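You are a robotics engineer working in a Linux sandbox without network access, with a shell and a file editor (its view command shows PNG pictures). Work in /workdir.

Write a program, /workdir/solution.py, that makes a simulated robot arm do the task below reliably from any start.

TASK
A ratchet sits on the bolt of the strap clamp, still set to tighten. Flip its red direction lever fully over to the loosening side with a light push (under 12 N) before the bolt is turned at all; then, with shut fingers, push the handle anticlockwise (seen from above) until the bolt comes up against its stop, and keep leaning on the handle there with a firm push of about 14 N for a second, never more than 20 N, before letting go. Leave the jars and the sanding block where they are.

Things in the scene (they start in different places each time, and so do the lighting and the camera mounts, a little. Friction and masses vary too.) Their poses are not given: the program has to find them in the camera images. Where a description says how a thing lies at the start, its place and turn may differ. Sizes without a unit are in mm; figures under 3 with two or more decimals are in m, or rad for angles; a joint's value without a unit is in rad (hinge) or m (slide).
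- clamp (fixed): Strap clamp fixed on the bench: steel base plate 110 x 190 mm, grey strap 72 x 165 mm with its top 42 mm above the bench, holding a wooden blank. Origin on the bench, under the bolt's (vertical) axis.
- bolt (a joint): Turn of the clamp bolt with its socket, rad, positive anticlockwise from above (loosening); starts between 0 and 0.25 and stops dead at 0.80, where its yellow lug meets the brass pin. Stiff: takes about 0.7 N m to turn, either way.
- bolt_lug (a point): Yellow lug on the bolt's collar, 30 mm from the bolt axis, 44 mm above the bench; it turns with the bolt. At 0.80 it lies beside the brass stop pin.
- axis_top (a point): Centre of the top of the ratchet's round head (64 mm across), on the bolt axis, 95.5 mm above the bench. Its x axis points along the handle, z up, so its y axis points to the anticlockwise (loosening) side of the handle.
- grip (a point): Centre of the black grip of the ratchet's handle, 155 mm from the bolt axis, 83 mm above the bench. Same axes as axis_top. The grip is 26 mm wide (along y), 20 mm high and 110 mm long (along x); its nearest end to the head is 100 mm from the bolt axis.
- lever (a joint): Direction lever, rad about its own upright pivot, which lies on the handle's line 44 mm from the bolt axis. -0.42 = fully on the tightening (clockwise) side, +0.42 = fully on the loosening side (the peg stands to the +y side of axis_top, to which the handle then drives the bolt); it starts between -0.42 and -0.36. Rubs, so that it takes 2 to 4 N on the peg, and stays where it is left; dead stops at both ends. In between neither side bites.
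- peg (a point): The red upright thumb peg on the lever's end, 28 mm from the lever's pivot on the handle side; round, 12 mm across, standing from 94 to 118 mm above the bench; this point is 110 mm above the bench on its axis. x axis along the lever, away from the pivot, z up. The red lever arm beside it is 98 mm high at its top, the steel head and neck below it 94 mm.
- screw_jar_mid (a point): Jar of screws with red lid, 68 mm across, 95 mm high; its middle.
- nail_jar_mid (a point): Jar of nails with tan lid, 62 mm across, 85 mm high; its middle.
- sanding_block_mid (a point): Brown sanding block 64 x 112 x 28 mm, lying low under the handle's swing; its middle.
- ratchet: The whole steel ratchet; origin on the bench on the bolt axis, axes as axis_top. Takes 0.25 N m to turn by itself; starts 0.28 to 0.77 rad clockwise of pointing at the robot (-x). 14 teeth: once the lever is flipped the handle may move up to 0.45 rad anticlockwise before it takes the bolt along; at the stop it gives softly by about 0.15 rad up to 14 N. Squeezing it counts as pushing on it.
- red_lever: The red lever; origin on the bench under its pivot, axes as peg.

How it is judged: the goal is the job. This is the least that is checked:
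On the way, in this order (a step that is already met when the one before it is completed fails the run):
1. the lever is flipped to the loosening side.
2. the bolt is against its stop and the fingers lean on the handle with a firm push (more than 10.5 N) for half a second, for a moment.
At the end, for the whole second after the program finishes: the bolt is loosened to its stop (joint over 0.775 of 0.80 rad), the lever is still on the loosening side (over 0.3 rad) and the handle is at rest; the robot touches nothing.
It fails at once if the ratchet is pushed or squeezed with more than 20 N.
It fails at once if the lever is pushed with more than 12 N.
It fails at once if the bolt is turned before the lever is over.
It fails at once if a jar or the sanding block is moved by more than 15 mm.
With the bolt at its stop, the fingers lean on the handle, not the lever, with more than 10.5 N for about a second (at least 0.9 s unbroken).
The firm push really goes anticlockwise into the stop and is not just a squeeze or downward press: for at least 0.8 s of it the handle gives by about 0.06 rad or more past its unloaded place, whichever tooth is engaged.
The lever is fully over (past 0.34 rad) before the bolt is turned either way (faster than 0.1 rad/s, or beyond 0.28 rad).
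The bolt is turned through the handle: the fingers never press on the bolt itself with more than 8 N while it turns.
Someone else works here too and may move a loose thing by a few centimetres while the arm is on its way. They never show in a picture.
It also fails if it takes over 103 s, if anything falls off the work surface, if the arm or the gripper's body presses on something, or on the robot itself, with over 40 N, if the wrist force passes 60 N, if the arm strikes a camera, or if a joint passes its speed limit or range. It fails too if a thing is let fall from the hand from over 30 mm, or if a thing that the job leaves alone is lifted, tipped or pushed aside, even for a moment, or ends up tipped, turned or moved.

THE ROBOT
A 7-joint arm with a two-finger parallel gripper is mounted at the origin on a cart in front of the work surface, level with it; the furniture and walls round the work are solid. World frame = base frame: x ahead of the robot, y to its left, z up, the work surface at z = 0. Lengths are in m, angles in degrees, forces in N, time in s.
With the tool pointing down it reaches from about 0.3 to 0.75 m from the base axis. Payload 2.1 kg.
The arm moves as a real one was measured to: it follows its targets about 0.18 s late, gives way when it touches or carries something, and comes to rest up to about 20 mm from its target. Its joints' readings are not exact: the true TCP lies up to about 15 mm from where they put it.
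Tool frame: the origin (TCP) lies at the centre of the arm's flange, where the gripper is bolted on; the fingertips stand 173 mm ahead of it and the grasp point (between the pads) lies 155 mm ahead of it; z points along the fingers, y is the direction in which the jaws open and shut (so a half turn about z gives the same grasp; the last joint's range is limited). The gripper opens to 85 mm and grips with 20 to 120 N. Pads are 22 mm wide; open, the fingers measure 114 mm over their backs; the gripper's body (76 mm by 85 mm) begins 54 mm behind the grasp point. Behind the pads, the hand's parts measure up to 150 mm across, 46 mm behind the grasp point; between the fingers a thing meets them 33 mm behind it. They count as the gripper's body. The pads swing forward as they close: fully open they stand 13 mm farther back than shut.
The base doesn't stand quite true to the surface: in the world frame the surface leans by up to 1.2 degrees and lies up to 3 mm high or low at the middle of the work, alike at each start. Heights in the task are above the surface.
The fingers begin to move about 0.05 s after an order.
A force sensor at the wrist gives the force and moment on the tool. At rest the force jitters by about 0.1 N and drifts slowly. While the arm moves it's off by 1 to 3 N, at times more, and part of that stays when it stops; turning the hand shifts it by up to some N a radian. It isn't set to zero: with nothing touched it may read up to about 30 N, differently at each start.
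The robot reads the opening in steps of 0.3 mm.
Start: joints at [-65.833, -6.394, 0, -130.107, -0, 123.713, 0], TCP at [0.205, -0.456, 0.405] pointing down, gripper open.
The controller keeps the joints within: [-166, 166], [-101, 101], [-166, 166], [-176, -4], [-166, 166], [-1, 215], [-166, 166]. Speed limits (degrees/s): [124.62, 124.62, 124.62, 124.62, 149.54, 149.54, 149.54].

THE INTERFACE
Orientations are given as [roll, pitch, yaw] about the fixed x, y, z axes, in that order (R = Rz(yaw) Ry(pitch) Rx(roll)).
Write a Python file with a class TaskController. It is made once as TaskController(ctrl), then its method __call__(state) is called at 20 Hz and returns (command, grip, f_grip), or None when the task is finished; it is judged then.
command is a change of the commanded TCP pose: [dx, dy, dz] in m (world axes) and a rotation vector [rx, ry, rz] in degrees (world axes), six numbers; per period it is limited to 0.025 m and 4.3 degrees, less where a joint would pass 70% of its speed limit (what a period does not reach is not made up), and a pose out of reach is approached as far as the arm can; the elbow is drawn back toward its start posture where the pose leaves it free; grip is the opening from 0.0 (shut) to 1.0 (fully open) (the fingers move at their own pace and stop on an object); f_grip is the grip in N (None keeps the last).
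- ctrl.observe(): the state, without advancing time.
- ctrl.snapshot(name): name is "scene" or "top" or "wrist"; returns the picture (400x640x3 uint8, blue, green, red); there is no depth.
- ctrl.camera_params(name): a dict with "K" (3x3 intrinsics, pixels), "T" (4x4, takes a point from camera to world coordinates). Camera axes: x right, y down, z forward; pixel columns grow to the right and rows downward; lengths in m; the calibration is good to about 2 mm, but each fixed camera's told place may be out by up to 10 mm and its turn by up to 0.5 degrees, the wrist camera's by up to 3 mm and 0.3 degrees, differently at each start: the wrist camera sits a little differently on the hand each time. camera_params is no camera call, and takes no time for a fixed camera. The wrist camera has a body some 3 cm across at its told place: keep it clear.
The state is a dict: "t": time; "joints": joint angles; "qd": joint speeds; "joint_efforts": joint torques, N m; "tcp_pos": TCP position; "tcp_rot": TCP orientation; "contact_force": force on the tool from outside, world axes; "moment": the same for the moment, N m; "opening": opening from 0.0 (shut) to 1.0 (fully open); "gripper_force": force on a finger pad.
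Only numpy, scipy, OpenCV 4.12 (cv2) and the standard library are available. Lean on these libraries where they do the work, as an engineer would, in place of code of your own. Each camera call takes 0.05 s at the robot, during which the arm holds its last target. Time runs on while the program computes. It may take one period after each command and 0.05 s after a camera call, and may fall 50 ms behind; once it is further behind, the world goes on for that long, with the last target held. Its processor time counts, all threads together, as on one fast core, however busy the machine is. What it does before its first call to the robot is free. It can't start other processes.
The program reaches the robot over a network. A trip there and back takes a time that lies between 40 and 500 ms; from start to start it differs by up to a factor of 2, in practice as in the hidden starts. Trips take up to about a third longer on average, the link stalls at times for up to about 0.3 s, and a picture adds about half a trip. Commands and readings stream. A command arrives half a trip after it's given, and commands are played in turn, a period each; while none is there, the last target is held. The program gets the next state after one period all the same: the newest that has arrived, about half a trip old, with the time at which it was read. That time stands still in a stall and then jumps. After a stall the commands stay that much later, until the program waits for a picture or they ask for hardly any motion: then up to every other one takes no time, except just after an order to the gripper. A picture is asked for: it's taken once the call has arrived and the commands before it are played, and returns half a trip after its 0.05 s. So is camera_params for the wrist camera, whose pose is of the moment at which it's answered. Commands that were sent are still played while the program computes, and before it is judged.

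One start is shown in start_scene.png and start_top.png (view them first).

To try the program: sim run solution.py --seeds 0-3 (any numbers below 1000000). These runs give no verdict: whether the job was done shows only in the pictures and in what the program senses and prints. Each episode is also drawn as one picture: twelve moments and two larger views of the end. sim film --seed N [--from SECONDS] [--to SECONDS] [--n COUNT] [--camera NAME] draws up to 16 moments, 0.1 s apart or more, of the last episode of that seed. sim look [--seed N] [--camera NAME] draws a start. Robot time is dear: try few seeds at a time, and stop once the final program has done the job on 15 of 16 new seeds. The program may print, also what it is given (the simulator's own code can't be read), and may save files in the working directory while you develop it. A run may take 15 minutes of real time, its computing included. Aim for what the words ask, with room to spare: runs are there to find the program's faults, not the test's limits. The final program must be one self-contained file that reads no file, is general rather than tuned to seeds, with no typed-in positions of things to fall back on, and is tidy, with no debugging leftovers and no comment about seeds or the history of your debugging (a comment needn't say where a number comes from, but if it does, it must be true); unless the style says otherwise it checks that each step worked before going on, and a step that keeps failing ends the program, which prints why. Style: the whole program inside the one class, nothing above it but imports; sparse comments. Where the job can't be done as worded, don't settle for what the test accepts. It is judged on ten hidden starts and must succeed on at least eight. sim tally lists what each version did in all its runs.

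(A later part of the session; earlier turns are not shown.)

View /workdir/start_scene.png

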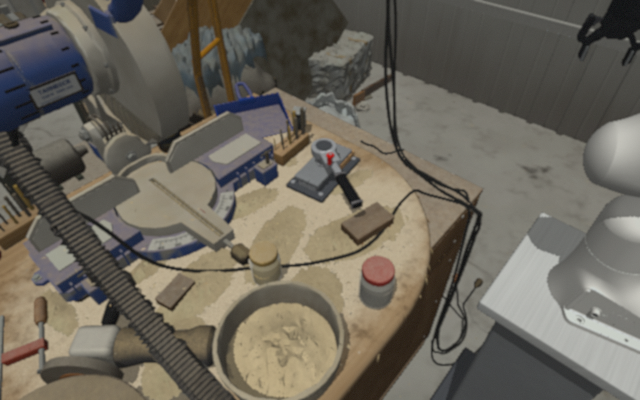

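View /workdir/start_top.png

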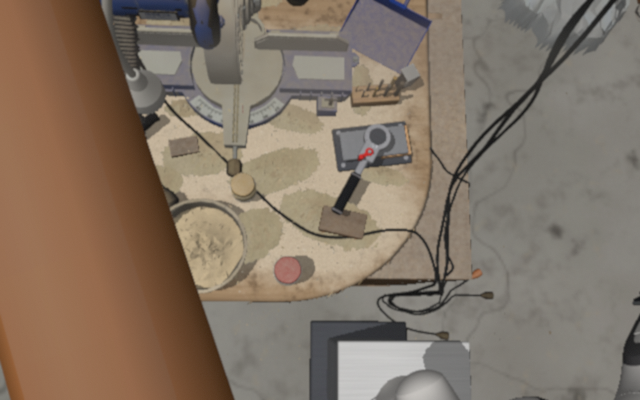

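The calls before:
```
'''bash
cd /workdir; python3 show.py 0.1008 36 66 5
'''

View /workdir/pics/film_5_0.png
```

```text
 36.16 tip  90.4   15.3  255.7 pol 3.649 err -41.2  -12.7  -63.5 trim   2.1    6.3    6.1 F   1.8    0.1   -0.6 M   0.1    0.4 o1.00 survey/move
 36.42 tip 117.8   12.1  303.6 pol 3.711 err -16.7    0.9  -16.4 trim   2.8    6.0    6.1 F   2.0   -0.0   -0.1 M   0.4    0.6 o1.00 survey/wait
 36.67 tip 130.3    7.5  323.8 pol 3.723 err  -4.6    3.9    3.8 trim   3.2    5.9    6.1 F   1.7    1.5    0.0 M   0.6    0.6 o1.00 survey/wait
 37.34 tip 131.1    6.3  323.4 pol 3.720 err  -3.9    4.9    6.2 trim   3.2    5.8    6.1 F   1.1    1.5   -0.2 M   0.2    0.7 o1.00 stroke/besidehandle/move
 37.59 tip 131.1    6.2  323.4 pol 3.720 err  -4.2   16.1   33.9 trim   3.2    5.8    6.1 F   1.1    1.7   -0.2 M   0.2    0.6 o0.97 stroke/besidehandle/move
 37.84 tip 134.1    4.9  318.7 pol 3.709 err  -1.9   33.6   75.4 trim   3.2    5.8    6.1 F   1.6    1.5    0.9 M   0.1    0.8 o0.56 stroke/besidehandle/move
 38.09 tip 137.3   -0.4  290.8 pol 3.638 err  -0.9   44.9   99.2 trim   3.0    5.9    6.1 F   1.0    2.0    2.2 M   0.0    0.8 o0.10 stroke/besidehandle/move
 38.35 tip 140.4   -8.0  240.6 pol 3.499 err  -3.8   43.1   92.6 trim   2.5    6.2    6.1 F   0.9    1.3    0.7 M  -0.1    0.4 o0.00 stroke/besidehandle/move
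 38.61 tip 146.6  -16.1  186.8 pol 3.354 err  -3.7   30.3   61.1 trim   1.9    6.4    6.1 F   1.4   -0.2   -0.9 M  -0.0    0.2 o0.00 stroke/besidehandle/move
 38.86 tip 153.8  -21.4  146.2 pol 3.255 err   0.4   14.5   21.2 trim   1.5    6.5    6.1 F   0.7   -0.1    0.0 M  -0.0   -0.1 o0.00 stroke/besidehandle/settle/wait
 39.11 tip 157.2  -22.8  129.1 pol 3.219 err   2.8    8.5    4.1 trim   1.3    6.5    6.1 F   0.3   -0.1   -1.0 M  -0.0   -0.0 o0.00 stroke/besidehandle/settle/wait
 39.35 tip 157.0  -22.3  128.9 pol 3.218 err   2.5    8.4    3.9 trim   0.1    4.0    6.3 F   0.3    0.3   -0.2 M  -0.1    0.1 o0.00 stroke/besidehandle/settle
 39.61 tip 157.0  -22.8  128.9 pol 3.215 err   2.5    7.9    3.9 trim  -0.9    0.9    4.9 F  -0.1    0.2    0.0 M  -0.1    0.1 o0.00 stroke/besidehandle/settle
 39.86 tip 157.0  -25.7  129.0 pol 3.197 err   2.6    5.0    4.0 trim  -1.8   -1.4    3.4 F   0.1    0.4   -0.1 M  -0.1    0.1 o0.00 stroke/besidehandle/settle
 40.11 tip 157.0  -29.0  129.1 pol 3.176 err   2.5    1.7    4.1 trim  -2.8   -2.5    1.9 F   0.4    0.6   -0.3 M  -0.0    0.1 o0.00 stroke/besidehandle/settle
 40.36 tip 156.7  -31.3  128.5 pol 3.162 err   2.3   -0.6    3.5 trim  -3.7   -2.6    0.4 F   0.0    0.5   -0.2 M  -0.1    0.1 o0.00 stroke/besidehandle/settle
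 40.60 tip 156.5  -32.3  126.6 pol 3.156 err   2.0   -1.5    1.6 trim  -4.3   -2.3   -0.4 F   0.0    0.1   -0.2 M  -0.1    0.0 o0.00 stroke/besidehandle/descend/tare/wait
 40.86 tip 156.1  -32.0  124.9 pol 3.157 err   1.6   -1.3    0.6 trim  -4.3   -2.3   -0.4 F   0.3   -0.1    0.0 M  -0.0   -0.0 o0.00 stroke/besidehandle/descend
 41.11 tip 156.0  -31.6  124.1 pol 3.159 err   1.5   -1.0    7.3 trim  -4.3   -2.3   -0.4 F   0.1   -0.0   -0.1 M   0.0    0.1 o0.00 stroke/besidehandle/descend
 41.36 tip 155.6  -31.7  123.2 pol 3.157 err   1.1   -1.1   18.6 trim  -4.3   -2.3   -0.4 F   0.2   -0.1   -0.2 M  -0.0    0.1 o0.00 stroke/besidehandle/descend
 41.60 tip 154.2  -32.0  116.3 pol 3.154 err  -0.3   -1.4   25.1 trim  -4.3   -2.3   -0.4 F  -0.1    0.3   -0.2 M  -0.0    0.1 o0.00 stroke/besidehandle/descend
 41.85 tip 152.6  -32.2  103.6 pol 3.150 err  -2.0   -1.7   23.2 trim  -4.3   -2.3   -0.4 F   1.2   -0.0   -0.4 M  -0.0    0.1 o0.00 stroke/besidehandle/descend
 42.11 tip 151.6  -32.4   89.5 pol 3.147 err  -2.9   -2.0   13.5 trim  -4.3   -2.3   -0.4 F   0.3   -0.1    0.2 M  -0.0    0.1 o0.00 stroke/besidehandle/descend
 42.36 tip 151.5  -32.5   79.2 pol 3.146 err  -3.0   -2.1    3.2 trim  -4.3   -2.3   -0.4 F  -0.2    0.5   -0.6 M  -0.0    0.0 o0.00 stroke/besidehandle/settle/wait
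 42.60 tip 151.5  -32.5   75.6 pol 3.146 err  -3.0   -2.1   -0.4 trim  -4.1   -2.1   -0.3 F   0.2    0.3   -0.1 M  -0.0    0.1 o0.00 stroke/besidehandle/settle
 42.86 tip 151.5  -32.5   75.6 pol 3.146 err  -3.1   -2.1   -0.4 trim  -2.9   -1.4   -0.2 F   0.0   -0.2    0.0 M  -0.0    0.1 o0.00 stroke/besidehandle/settle
 43.11 tip 151.4  -32.2   75.6 pol 3.147 err  -3.1   -1.8   -0.4 trim  -1.8   -0.6    0.0 F   0.1   -0.2   -0.0 M   0.0    0.1 o0.00 stroke/besidehandle/settle
 43.36 tip 151.8  -31.4   75.3 pol 3.152 err  -2.8   -1.1   -0.7 trim  -0.7   -0.1    0.2 F  -0.0   -0.3   -0.1 M  -0.1    0.0 o0.00 stroke/besidehandle/settle
 43.60 tip 152.3  -31.0   74.8 pol 3.155 err  -2.3   -0.8   -1.2 trim   0.3    0.2    0.6 F   0.1   -0.4    0.1 M  -0.4   -0.5 o-0.00 stroke/besidehandle/settle
 43.86 tip 152.4  -31.0   74.5 pol 3.155 err  -2.2   -0.8   -1.5 trim   1.1    0.5    1.1 F   0.0   -0.7    0.3 M  -0.3   -0.6 o-0.00 stroke/besidehandle/settle
 44.09 tip 152.5  -31.0   74.4 pol 3.155 err  -2.1   -0.8   -1.6 trim   1.7    0.8    1.6 F  -0.2   -0.6    0.1 M  -0.5   -0.8 o-0.00 stroke/besidehandle/tare/wait
 44.35 tip 152.6  -31.0   74.3 pol 3.155 err  -1.0   -1.8   -1.7 trim   1.8    0.8    1.7 F   0.1   -0.0    0.0 M   0.0   -0.1 o-0.00 stroke
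 44.61 tip 152.6  -31.0   74.3 pol 3.155 err  -1.8   -6.6   -1.7 trim   1.9    0.9    1.9 F   0.0   -0.1    0.4 M   0.0   -0.2 o-0.00 stroke
 44.86 tip 153.0  -26.5   74.4 pol 3.157 err  -2.5  -10.8   -1.6 trim   2.0    1.1    2.1 F  -0.2   -1.3   -0.3 M  -0.5   -1.9 o-0.00 stroke
 45.10 tip 153.1  -24.1   74.2 pol 3.169 err  -2.8  -13.3   -1.8 trim   2.1    1.1    2.3 F   0.6   -1.1    1.0 M   0.9   -1.7 o-0.00 stroke
 45.34 tip 153.1  -23.9   74.2 pol 3.186 err  -2.9  -14.8   -1.8 trim   2.3    1.2    2.5 F   0.3   -1.6    0.8 M   0.6   -1.9 o-0.00 stroke
 45.61 tip 153.0  -24.6   74.1 pol 3.211 err  -3.0  -15.2   -1.9 trim   2.6    1.4    2.7 F   0.7   -0.8    0.2 M   0.2   -1.9 o-0.00 stroke
 45.85 tip 152.9  -24.6   74.1 pol 3.238 err  -3.1  -15.3   -1.9 trim   2.8    1.6    3.0 F  -0.2   -0.7    0.4 M   0.1   -1.8 o-0.00 stroke
 46.10 tip 152.9  -24.0   74.0 pol 3.269 err  -3.1  -14.6   -2.0 trim   3.1    1.8    3.2 F   0.6   -0.8    0.1 M  -0.2   -1.8 o-0.00 stroke
 46.35 tip 152.8  -23.6   74.0 pol 3.299 err  -3.2  -14.3   -2.0 trim   3.4    1.9    3.5 F   0.4   -0.6   -0.8 M  -0.4   -1.8 o-0.00 stroke
 46.60 tip 152.8  -23.3   73.9 pol 3.329 err  -3.2  -14.0   -2.1 trim   3.6    1.9    3.7 F  -0.4   -0.1    0.1 M  -0.8   -1.6 o-0.00 stroke
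 46.85 tip 152.7  -23.1   73.8 pol 3.359 err  -3.3  -13.7   -2.2 trim   3.9    1.9    4.0 F  -0.5   -0.9   -0.7 M  -1.0   -1.6 o-0.00 stroke
 47.10 tip 152.7  -22.9   73.8 pol 3.387 err  -3.3  -13.5   -2.2 trim   4.2    1.9    4.3 F  -0.3   -1.1   -0.3 M  -1.4   -1.9 o-0.00 stroke
 47.35 tip 152.5  -24.9   73.8 pol 3.404 err  -3.5  -14.6   -2.2 trim   4.6    1.9    4.6 F  -0.5   -2.1   -1.0 M  -1.6   -4.1 o-0.00 stroke
 47.61 tip 152.2  -27.3   73.7 pol 3.419 err  -3.6  -15.5   -2.3 trim   4.9    2.2    4.8 F   0.1   -3.3   -1.3 M  -1.8   -5.8 o-0.00 stroke
 47.84 tip 152.0  -29.0   73.7 pol 3.431 err  -3.7  -16.1   -2.3 trim   5.3    2.8    5.1 F  -0.8   -4.2   -1.0 M  -2.0   -7.3 o-0.00 stroke
 48.10 tip 151.9  -30.5   73.7 pol 3.444 err  -3.8  -16.1   -2.3 trim   5.7    3.6    5.4 F  -1.1   -4.6   -2.2 M  -3.0   -8.6 o-0.00 stroke
 48.36 tip 151.8  -31.0   73.7 pol 3.460 err  -3.7  -15.6   -2.3 trim   6.1    4.6    5.7 F  -2.7   -4.5   -4.0 M  -5.9   -8.5 o-0.00 stroke
 48.61 tip 151.9  -30.6   73.8 pol 3.476 err  -3.6  -14.8   -2.2 trim   6.6    5.7    6.0 F  -3.0   -4.0   -4.9 M  -7.0   -8.5 o-0.00 stroke
 48.86 tip 152.0  -29.9   73.8 pol 3.493 err  -3.4  -13.9   -2.2 trim   7.0    6.7    6.3 F  -3.4   -4.3   -4.8 M  -7.5   -8.5 o-0.00 stroke
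 49.11 tip 152.2  -29.2   73.9 pol 3.510 err  -3.2  -13.1   -2.1 trim   7.4    7.6    6.5 F  -3.7   -4.0   -4.2 M  -7.7   -8.5 o-0.00 stroke
 49.36 tip 152.5  -28.6   74.0 pol 3.527 err  -2.9  -12.3   -2.0 trim   7.8    8.5    6.8 F  -4.0   -4.8   -3.9 M  -7.9   -8.6 o-0.00 stroke
 49.59 tip 152.7  -28.0   74.1 pol 3.542 err  -2.7  -11.7   -1.9 trim   8.2    9.2    7.0 F  -4.2   -5.0   -3.2 M  -7.9   -8.5 o-0.00 stroke
 49.86 tip 153.1  -27.4   74.2 pol 3.558 err  -2.3  -11.0   -1.8 trim   8.5    9.8    7.3 F  -4.1   -4.5   -3.1 M  -8.1   -8.5 o-0.00 stroke
 50.11 tip 153.5  -27.0   74.3 pol 3.574 err  -2.0  -10.5   -1.7 trim   8.8   10.4    7.5 F  -4.5   -4.4   -2.7 M  -8.4   -8.6 o-0.00 stroke
 50.36 tip 154.0  -26.5   74.4 pol 3.589 err  -1.4  -10.0   -1.6 trim   9.1   10.9    7.7 F  -4.0   -4.3   -2.6 M  -8.3   -8.7 o-0.00 stroke
 50.60 tip 154.5  -26.1   74.6 pol 3.603 err  -0.9   -9.6   -1.4 trim   9.3   11.4    7.9 F  -4.1   -4.8   -2.4 M  -8.3   -8.7 o-0.00 stroke
 50.73 tip 154.8  -25.9   74.6 pol 3.611 err  -0.6   -9.5   -1.4 trim   9.3   11.9    8.0 F  -3.9   -4.6   -2.1 M  -7.9   -8.7 o-0.00 stroke
 51.11 tip 155.5  -25.3   74.9 pol 3.630 err   0.1   -8.3   -1.1 trim   9.4   12.2    8.2 F  -3.1   -4.4   -3.0 M  -7.4   -8.7 o-0.00 stroke
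 51.36 tip 155.8  -25.1   75.0 pol 3.639 err   0.3   -8.7   -1.0 trim   9.4   12.6    8.3 F  -3.6   -4.3   -3.0 M  -7.5   -8.4 o-0.00 stroke
 51.60 tip 156.1  -25.0   75.1 pol 3.650 err   0.7   -8.9   -0.9 trim   9.4   13.0    8.4 F  -3.8   -4.5   -3.5 M  -7.9   -8.8 o-0.00 stroke
 51.86 tip 156.6  -24.6   75.3 pol 3.664 err   1.2   -8.5   -0.7 trim   9.4   13.4    8.5 F  -2.9   -4.2   -3.4 M  -7.3   -8.7 o-0.00 stroke
 52.11 tip 157.1  -24.3   75.5 pol 3.677 err   1.6   -8.3   -0.5 trim   9.3   13.6    8.6 F  -3.0   -4.6   -3.7 M  -7.1   -8.7 o-0.00 stroke
 52.36 tip 157.6  -24.2   75.8 pol 3.690 err   2.1   -8.2   -0.2 trim   9.1   13.9    8.7 F  -2.7   -4.5   -3.8 M  -6.8   -8.6 o-0.00 stroke
 52.60 tip 158.0  -24.1   76.0 pol 3.702 err   2.5   -8.2    0.0 trim   8.9   14.2    8.7 F  -2.8   -4.2   -3.9 M  -6.7   -8.7 o-0.00 stroke
 52.85 tip 158.4  -24.0   76.3 pol 3.714 err   2.9   -8.2    0.3 trim   8.6   14.4    8.6 F  -3.0   -4.0   -3.9 M  -6.4   -8.7 o-0.00 stroke
 53.11 tip 158.8  -24.0   76.6 pol 3.726 err   3.3   -8.1    0.6 trim   8.3   14.7    8.6 F  -2.1   -4.6   -3.7 M  -6.0   -8.8 o-0.00 stroke
 53.36 tip 159.2  -24.0   76.9 pol 3.738 err   3.7   -8.1    0.9 trim   7.9   14.9    8.5 F  -2.1   -4.4   -4.3 M  -5.8   -8.8 o-0.00 stroke
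 53.61 tip 159.2  -23.7   76.9 pol 3.750 err   3.7   -7.9    0.9 trim   7.6   15.2    8.4 F  -1.6   -4.3   -4.2 M  -5.3   -8.8 o-0.00 stroke
 53.85 tip 159.2  -23.4   76.8 pol 3.763 err   3.7   -7.7    0.8 trim   7.2   15.4    8.3 F  -1.5   -4.1   -3.9 M  -5.1   -8.8 o-0.00 stroke
 54.10 tip 159.2  -23.1   76.8 pol 3.775 err   3.7   -7.5    0.8 trim   6.8   15.6    8.2 F  -1.3   -3.9   -3.7 M  -4.7   -8.8 o-0.00 stroke
 54.36 tip 159.2  -22.9   76.8 pol 3.788 err   3.7   -7.3    0.8 trim   6.5   15.8    8.1 F  -1.1   -4.5   -3.6 M  -4.3   -8.9 o-0.00 stroke
 54.60 tip 159.2  -22.6   76.8 pol 3.800 err   3.7   -7.2    0.8 trim   6.1   16.0    8.0 F  -0.5   -4.1   -3.2 M  -4.0   -8.8 o-0.00 stroke
 54.86 tip 159.2  -22.4   76.8 pol 3.813 err   3.7   -7.0    0.8 trim   5.8   16.1    7.9 F  -0.2   -4.5   -3.2 M  -3.7   -8.9 o-0.00 stroke
 55.11 tip 159.2  -22.2   76.8 pol 3.825 err   3.6   -6.9    0.8 trim   5.4   16.3    7.8 F   0.1   -3.9   -2.8 M  -3.4   -8.8 o-0.00 stroke
 55.36 tip 159.2  -22.1   76.8 pol 3.837 err   3.6   -6.8    0.8 trim   5.0   16.4    7.6 F   0.2   -3.9   -2.6 M  -3.1   -8.8 o-0.00 stroke
 55.61 tip 159.2  -21.9   76.8 pol 3.849 err   3.6   -6.7    0.8 trim   4.7   16.5    7.5 F   0.3   -4.2   -2.8 M  -2.7   -8.7 o-0.00 stroke
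 55.86 tip 159.2  -21.8   76.8 pol 3.862 err   3.6   -6.7    0.8 trim   4.4   16.6    7.4 F   0.7   -4.7   -2.3 M  -2.4   -8.8 o-0.00 stroke
 56.10 tip 159.1  -21.6   76.8 pol 3.873 err   3.6   -6.7    0.8 trim   4.0   16.7    7.3 F   0.9   -4.1   -2.3 M  -2.1   -8.7 o-0.00 stroke
 56.35 tip 159.1  -21.5   76.8 pol 3.885 err   3.6   -6.6    0.8 trim   3.7   16.8    7.2 F   0.7   -4.2   -2.2 M  -1.8   -8.8 o-0.00 stroke
 56.61 tip 159.1  -21.4   76.8 pol 3.898 err   3.5   -6.5    0.8 trim   3.4   16.9    7.1 F   1.2   -4.1   -1.7 M  -1.4   -8.8 o-0.00 stroke
 56.84 tip 159.1  -21.3   76.8 pol 3.909 err   3.5   -6.6    0.8 trim   3.0   17.0    7.0 F   2.0   -4.0   -1.6 M  -1.0   -8.7 o-0.00 stroke
 57.10 tip 159.1  -21.2   76.8 pol 3.921 err   3.5   -6.5    0.8 trim   2.7   17.1    6.9 F   1.8   -4.4   -1.6 M  -0.7   -8.8 o-0.00 stroke
 57.36 tip 159.1  -21.1   76.9 pol 3.934 err   3.5   -6.5    0.9 trim   2.4   17.2    6.8 F   2.2   -4.2   -1.5 M  -0.5   -8.7 o-0.00 stroke
 57.60 tip 159.1  -20.9   76.9 pol 3.945 err   3.5   -6.5    0.9 trim   2.1   17.3    6.7 F   2.4   -4.3   -1.4 M  -0.0   -8.7 o-0.00 stroke
 57.86 tip 159.1  -20.8   76.9 pol 3.958 err   3.4   -6.4    0.9 trim   1.8   17.4    6.6 F   2.7   -4.2   -0.9 M   0.2   -8.7 o-0.00 stroke
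 58.11 tip 159.1  -20.7   76.9 pol 3.970 err   3.4   -6.4    0.9 trim   1.5   17.5    6.5 F   2.7   -4.2   -0.8 M   0.6   -8.7 o-0.00 stroke
 58.35 tip 159.1  -20.6   76.9 pol 3.982 err   3.4   -6.4    0.9 trim   1.1   17.6    6.4 F   2.8   -4.2   -0.0 M   0.9   -8.7 o-0.00 stroke
 58.59 tip 159.0  -20.5   76.9 pol 3.994 err   3.4   -6.4    0.9 trim   0.8   17.6    6.3 F   3.4   -4.6   -0.4 M   1.2   -8.7 o-0.00 stroke
 58.86 tip 159.0  -20.4   76.9 pol 4.007 err   3.4   -6.2    0.9 trim   0.6   17.7    6.2 F   3.2   -4.6   -0.6 M   1.5   -8.7 o-0.00 stroke
 59.11 tip 159.0  -20.7   76.9 pol 4.016 err   3.4   -6.5    0.9 trim   0.3   17.8    6.0 F   4.0   -5.0   -0.1 M   1.9   -9.4 o-0.00 stroke
 59.36 tip 159.0  -21.8   76.9 pol 4.022 err   3.4   -7.2    0.9 trim  -0.0   18.0    5.9 F   4.0   -5.4    0.3 M   2.1  -10.1 o-0.00 stroke
 59.61 tip 158.9  -22.6   76.9 pol 4.028 err   3.4   -7.6    0.9 trim  -0.3   18.4    5.8 F   4.5   -5.6    0.6 M   2.4  -10.8 o-0.00 stroke
 59.85 tip 158.9  -23.3   77.0 pol 4.033 err   3.4   -7.9    1.0 trim  -0.6   18.8    5.7 F   4.3   -6.0    0.5 M   2.7  -11.3 o-0.00 stroke
 60.10 tip 158.9  -23.8   77.0 pol 4.038 err   3.4   -7.9    1.0 trim  -0.9   19.4    5.6 F   4.9   -6.1    0.9 M   2.9  -11.9 o-0.00 stroke
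 60.36 tip 158.9  -24.2   77.0 pol 4.043 err   3.4   -7.8    1.0 trim  -1.2   20.0    5.4 F   4.7   -6.7    1.4 M   3.3  -12.6 o-0.00 stroke
 60.61 tip 158.9  -24.4   77.0 pol 4.047 err   3.5   -7.6    1.0 trim  -1.6   20.7    5.3 F   5.3   -7.0    1.3 M   3.6  -13.0 o-0.00 stroke
 60.85 tip 158.9  -24.4   77.0 pol 4.051 err   3.5   -7.3    1.0 trim  -2.0   21.4    5.2 F   5.6   -7.2    1.7 M   3.9  -13.5 o-0.00 stroke
 61.11 tip 158.9  -24.4   77.1 pol 4.055 err   3.6   -6.9    1.1 trim  -2.3   22.2    5.1 F   5.9   -7.6    2.0 M   4.3  -14.0 o-0.00 stroke
 61.35 tip 158.9  -24.2   77.1 pol 4.058 err   3.6   -6.4    1.1 trim  -2.8   22.9    4.9 F   5.7   -7.8    2.5 M   4.7  -14.3 o-0.00 stroke
 61.61 tip 158.9  -23.9   77.1 pol 4.061 err   3.7   -5.8    1.1 trim  -3.2   23.7    4.8 F   6.3   -8.4    2.5 M   5.2  -14.7 o-0.00 stroke
 61.86 tip 158.9  -23.6   77.1 pol 4.063 err   3.9   -3.6    1.1 trim  -3.6   24.2    4.7 F   6.2   -8.2    2.6 M   5.6  -15.0 o-0.00 stroke/letgo
 62.11 tip 158.9  -23.3   77.1 pol 4.064 err   5.3    5.4    1.1 trim  -3.6   24.2    4.7 F   6.3   -8.5    2.7 M   5.9  -15.1 o-0.00 stroke/letgo
 62.36 tip 159.0  -23.1   77.1 pol 4.065 err   7.2   14.2    1.1 trim  -3.6   24.2    4.7 F   6.8   -8.2    3.1 M   6.3  -15.0 o-0.00 stroke/letgo
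 62.61 tip 159.1  -19.5   77.1 pol 4.064 err   8.7   22.7    1.1 trim  -4.2   24.1    4.7 F   6.0   -6.5    1.9 M   5.7  -11.8 o-0.00 stroke/letgo
 62.86 tip 159.1  -11.5   76.9 pol 4.057 err   8.6   30.6    0.9 trim  -5.5   23.9    4.7 F   9.3   -4.8    5.2 M  10.5   -9.2 o-0.00 stroke/letgo
 63.10 tip 158.7   -5.9   76.9 pol 4.034 err   8.2   36.1    0.9 trim  -6.9   23.5    4.7 F   8.6   -3.2    4.5 M  10.1   -6.1 o-0.00 stroke/letgo
 63.36 tip 154.1   -4.1   75.0 pol 3.988 err   3.5   37.8   -1.0 trim  -8.2   23.1    4.7 F   5.9    0.2    0.3 M   5.4   -1.9 o-0.00 stroke/letgo
 63.61 tip 147.2   -1.0   73.9 pol 3.952 err  -5.1   34.2  -14.8 trim  -9.5   22.6    4.7 F   3.2    2.4   -1.1 M   1.7    0.8 o-0.00 stroke/letgo/move
 63.86 tip 141.7    1.3   73.7 pol 3.912 err -12.3   28.0  -43.6 trim -10.7   22.0    4.7 F   2.3    2.0   -1.3 M   0.9    1.3 o0.00 stroke/letgo/move
 64.10 tip 138.7    1.9   79.4 pol 3.897 err -13.5   24.7  -46.5 trim -11.2   21.8    4.7 F   1.6    1.2   -1.7 M   1.1    1.3 o0.00 inspect/move
 64.36 tip 138.5    2.3  106.1 pol 3.897 err   7.9   18.1  -28.4 trim -11.2   21.8    4.7 F   2.9    1.1    0.5 M   1.2    1.2 o0.00 inspect/move
 64.61 tip 139.2    1.8  125.4 pol 3.894 err  41.5    7.3  -22.3 trim -11.2   21.8    4.7 F   2.5    1.7    0.2 M   1.3    1.0 o0.30 inspect/move
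 64.86 tip 130.0    1.8  134.0 pol 3.902 err  62.4   -1.5  -25.8 trim -11.0   21.9    4.7 F   2.8    1.8   -0.5 M   1.7    0.9 o0.74 inspect/move
 65.11 tip 100.2    4.9  150.3 pol 3.972 err  45.5   -0.7  -14.7 trim -10.3   22.2    4.7 F   2.6    1.6   -1.2 M   1.4    0.9 o1.00 inspect/move
 65.36 tip  69.2   12.5  161.5 pol 4.149 err  14.3    9.5   -3.5 trim  -9.2   22.7    4.7 F   2.2    2.0   -0.6 M   1.2    1.1 o1.00 inspect/wait
 65.57 tip  52.6   18.7  165.9 pol 4.337 err  -2.4   17.1    0.9 trim  -8.6   22.9    4.7 F   2.4    2.4    0.5 M   1.0    1.2 o1.00 inspect/wait
```

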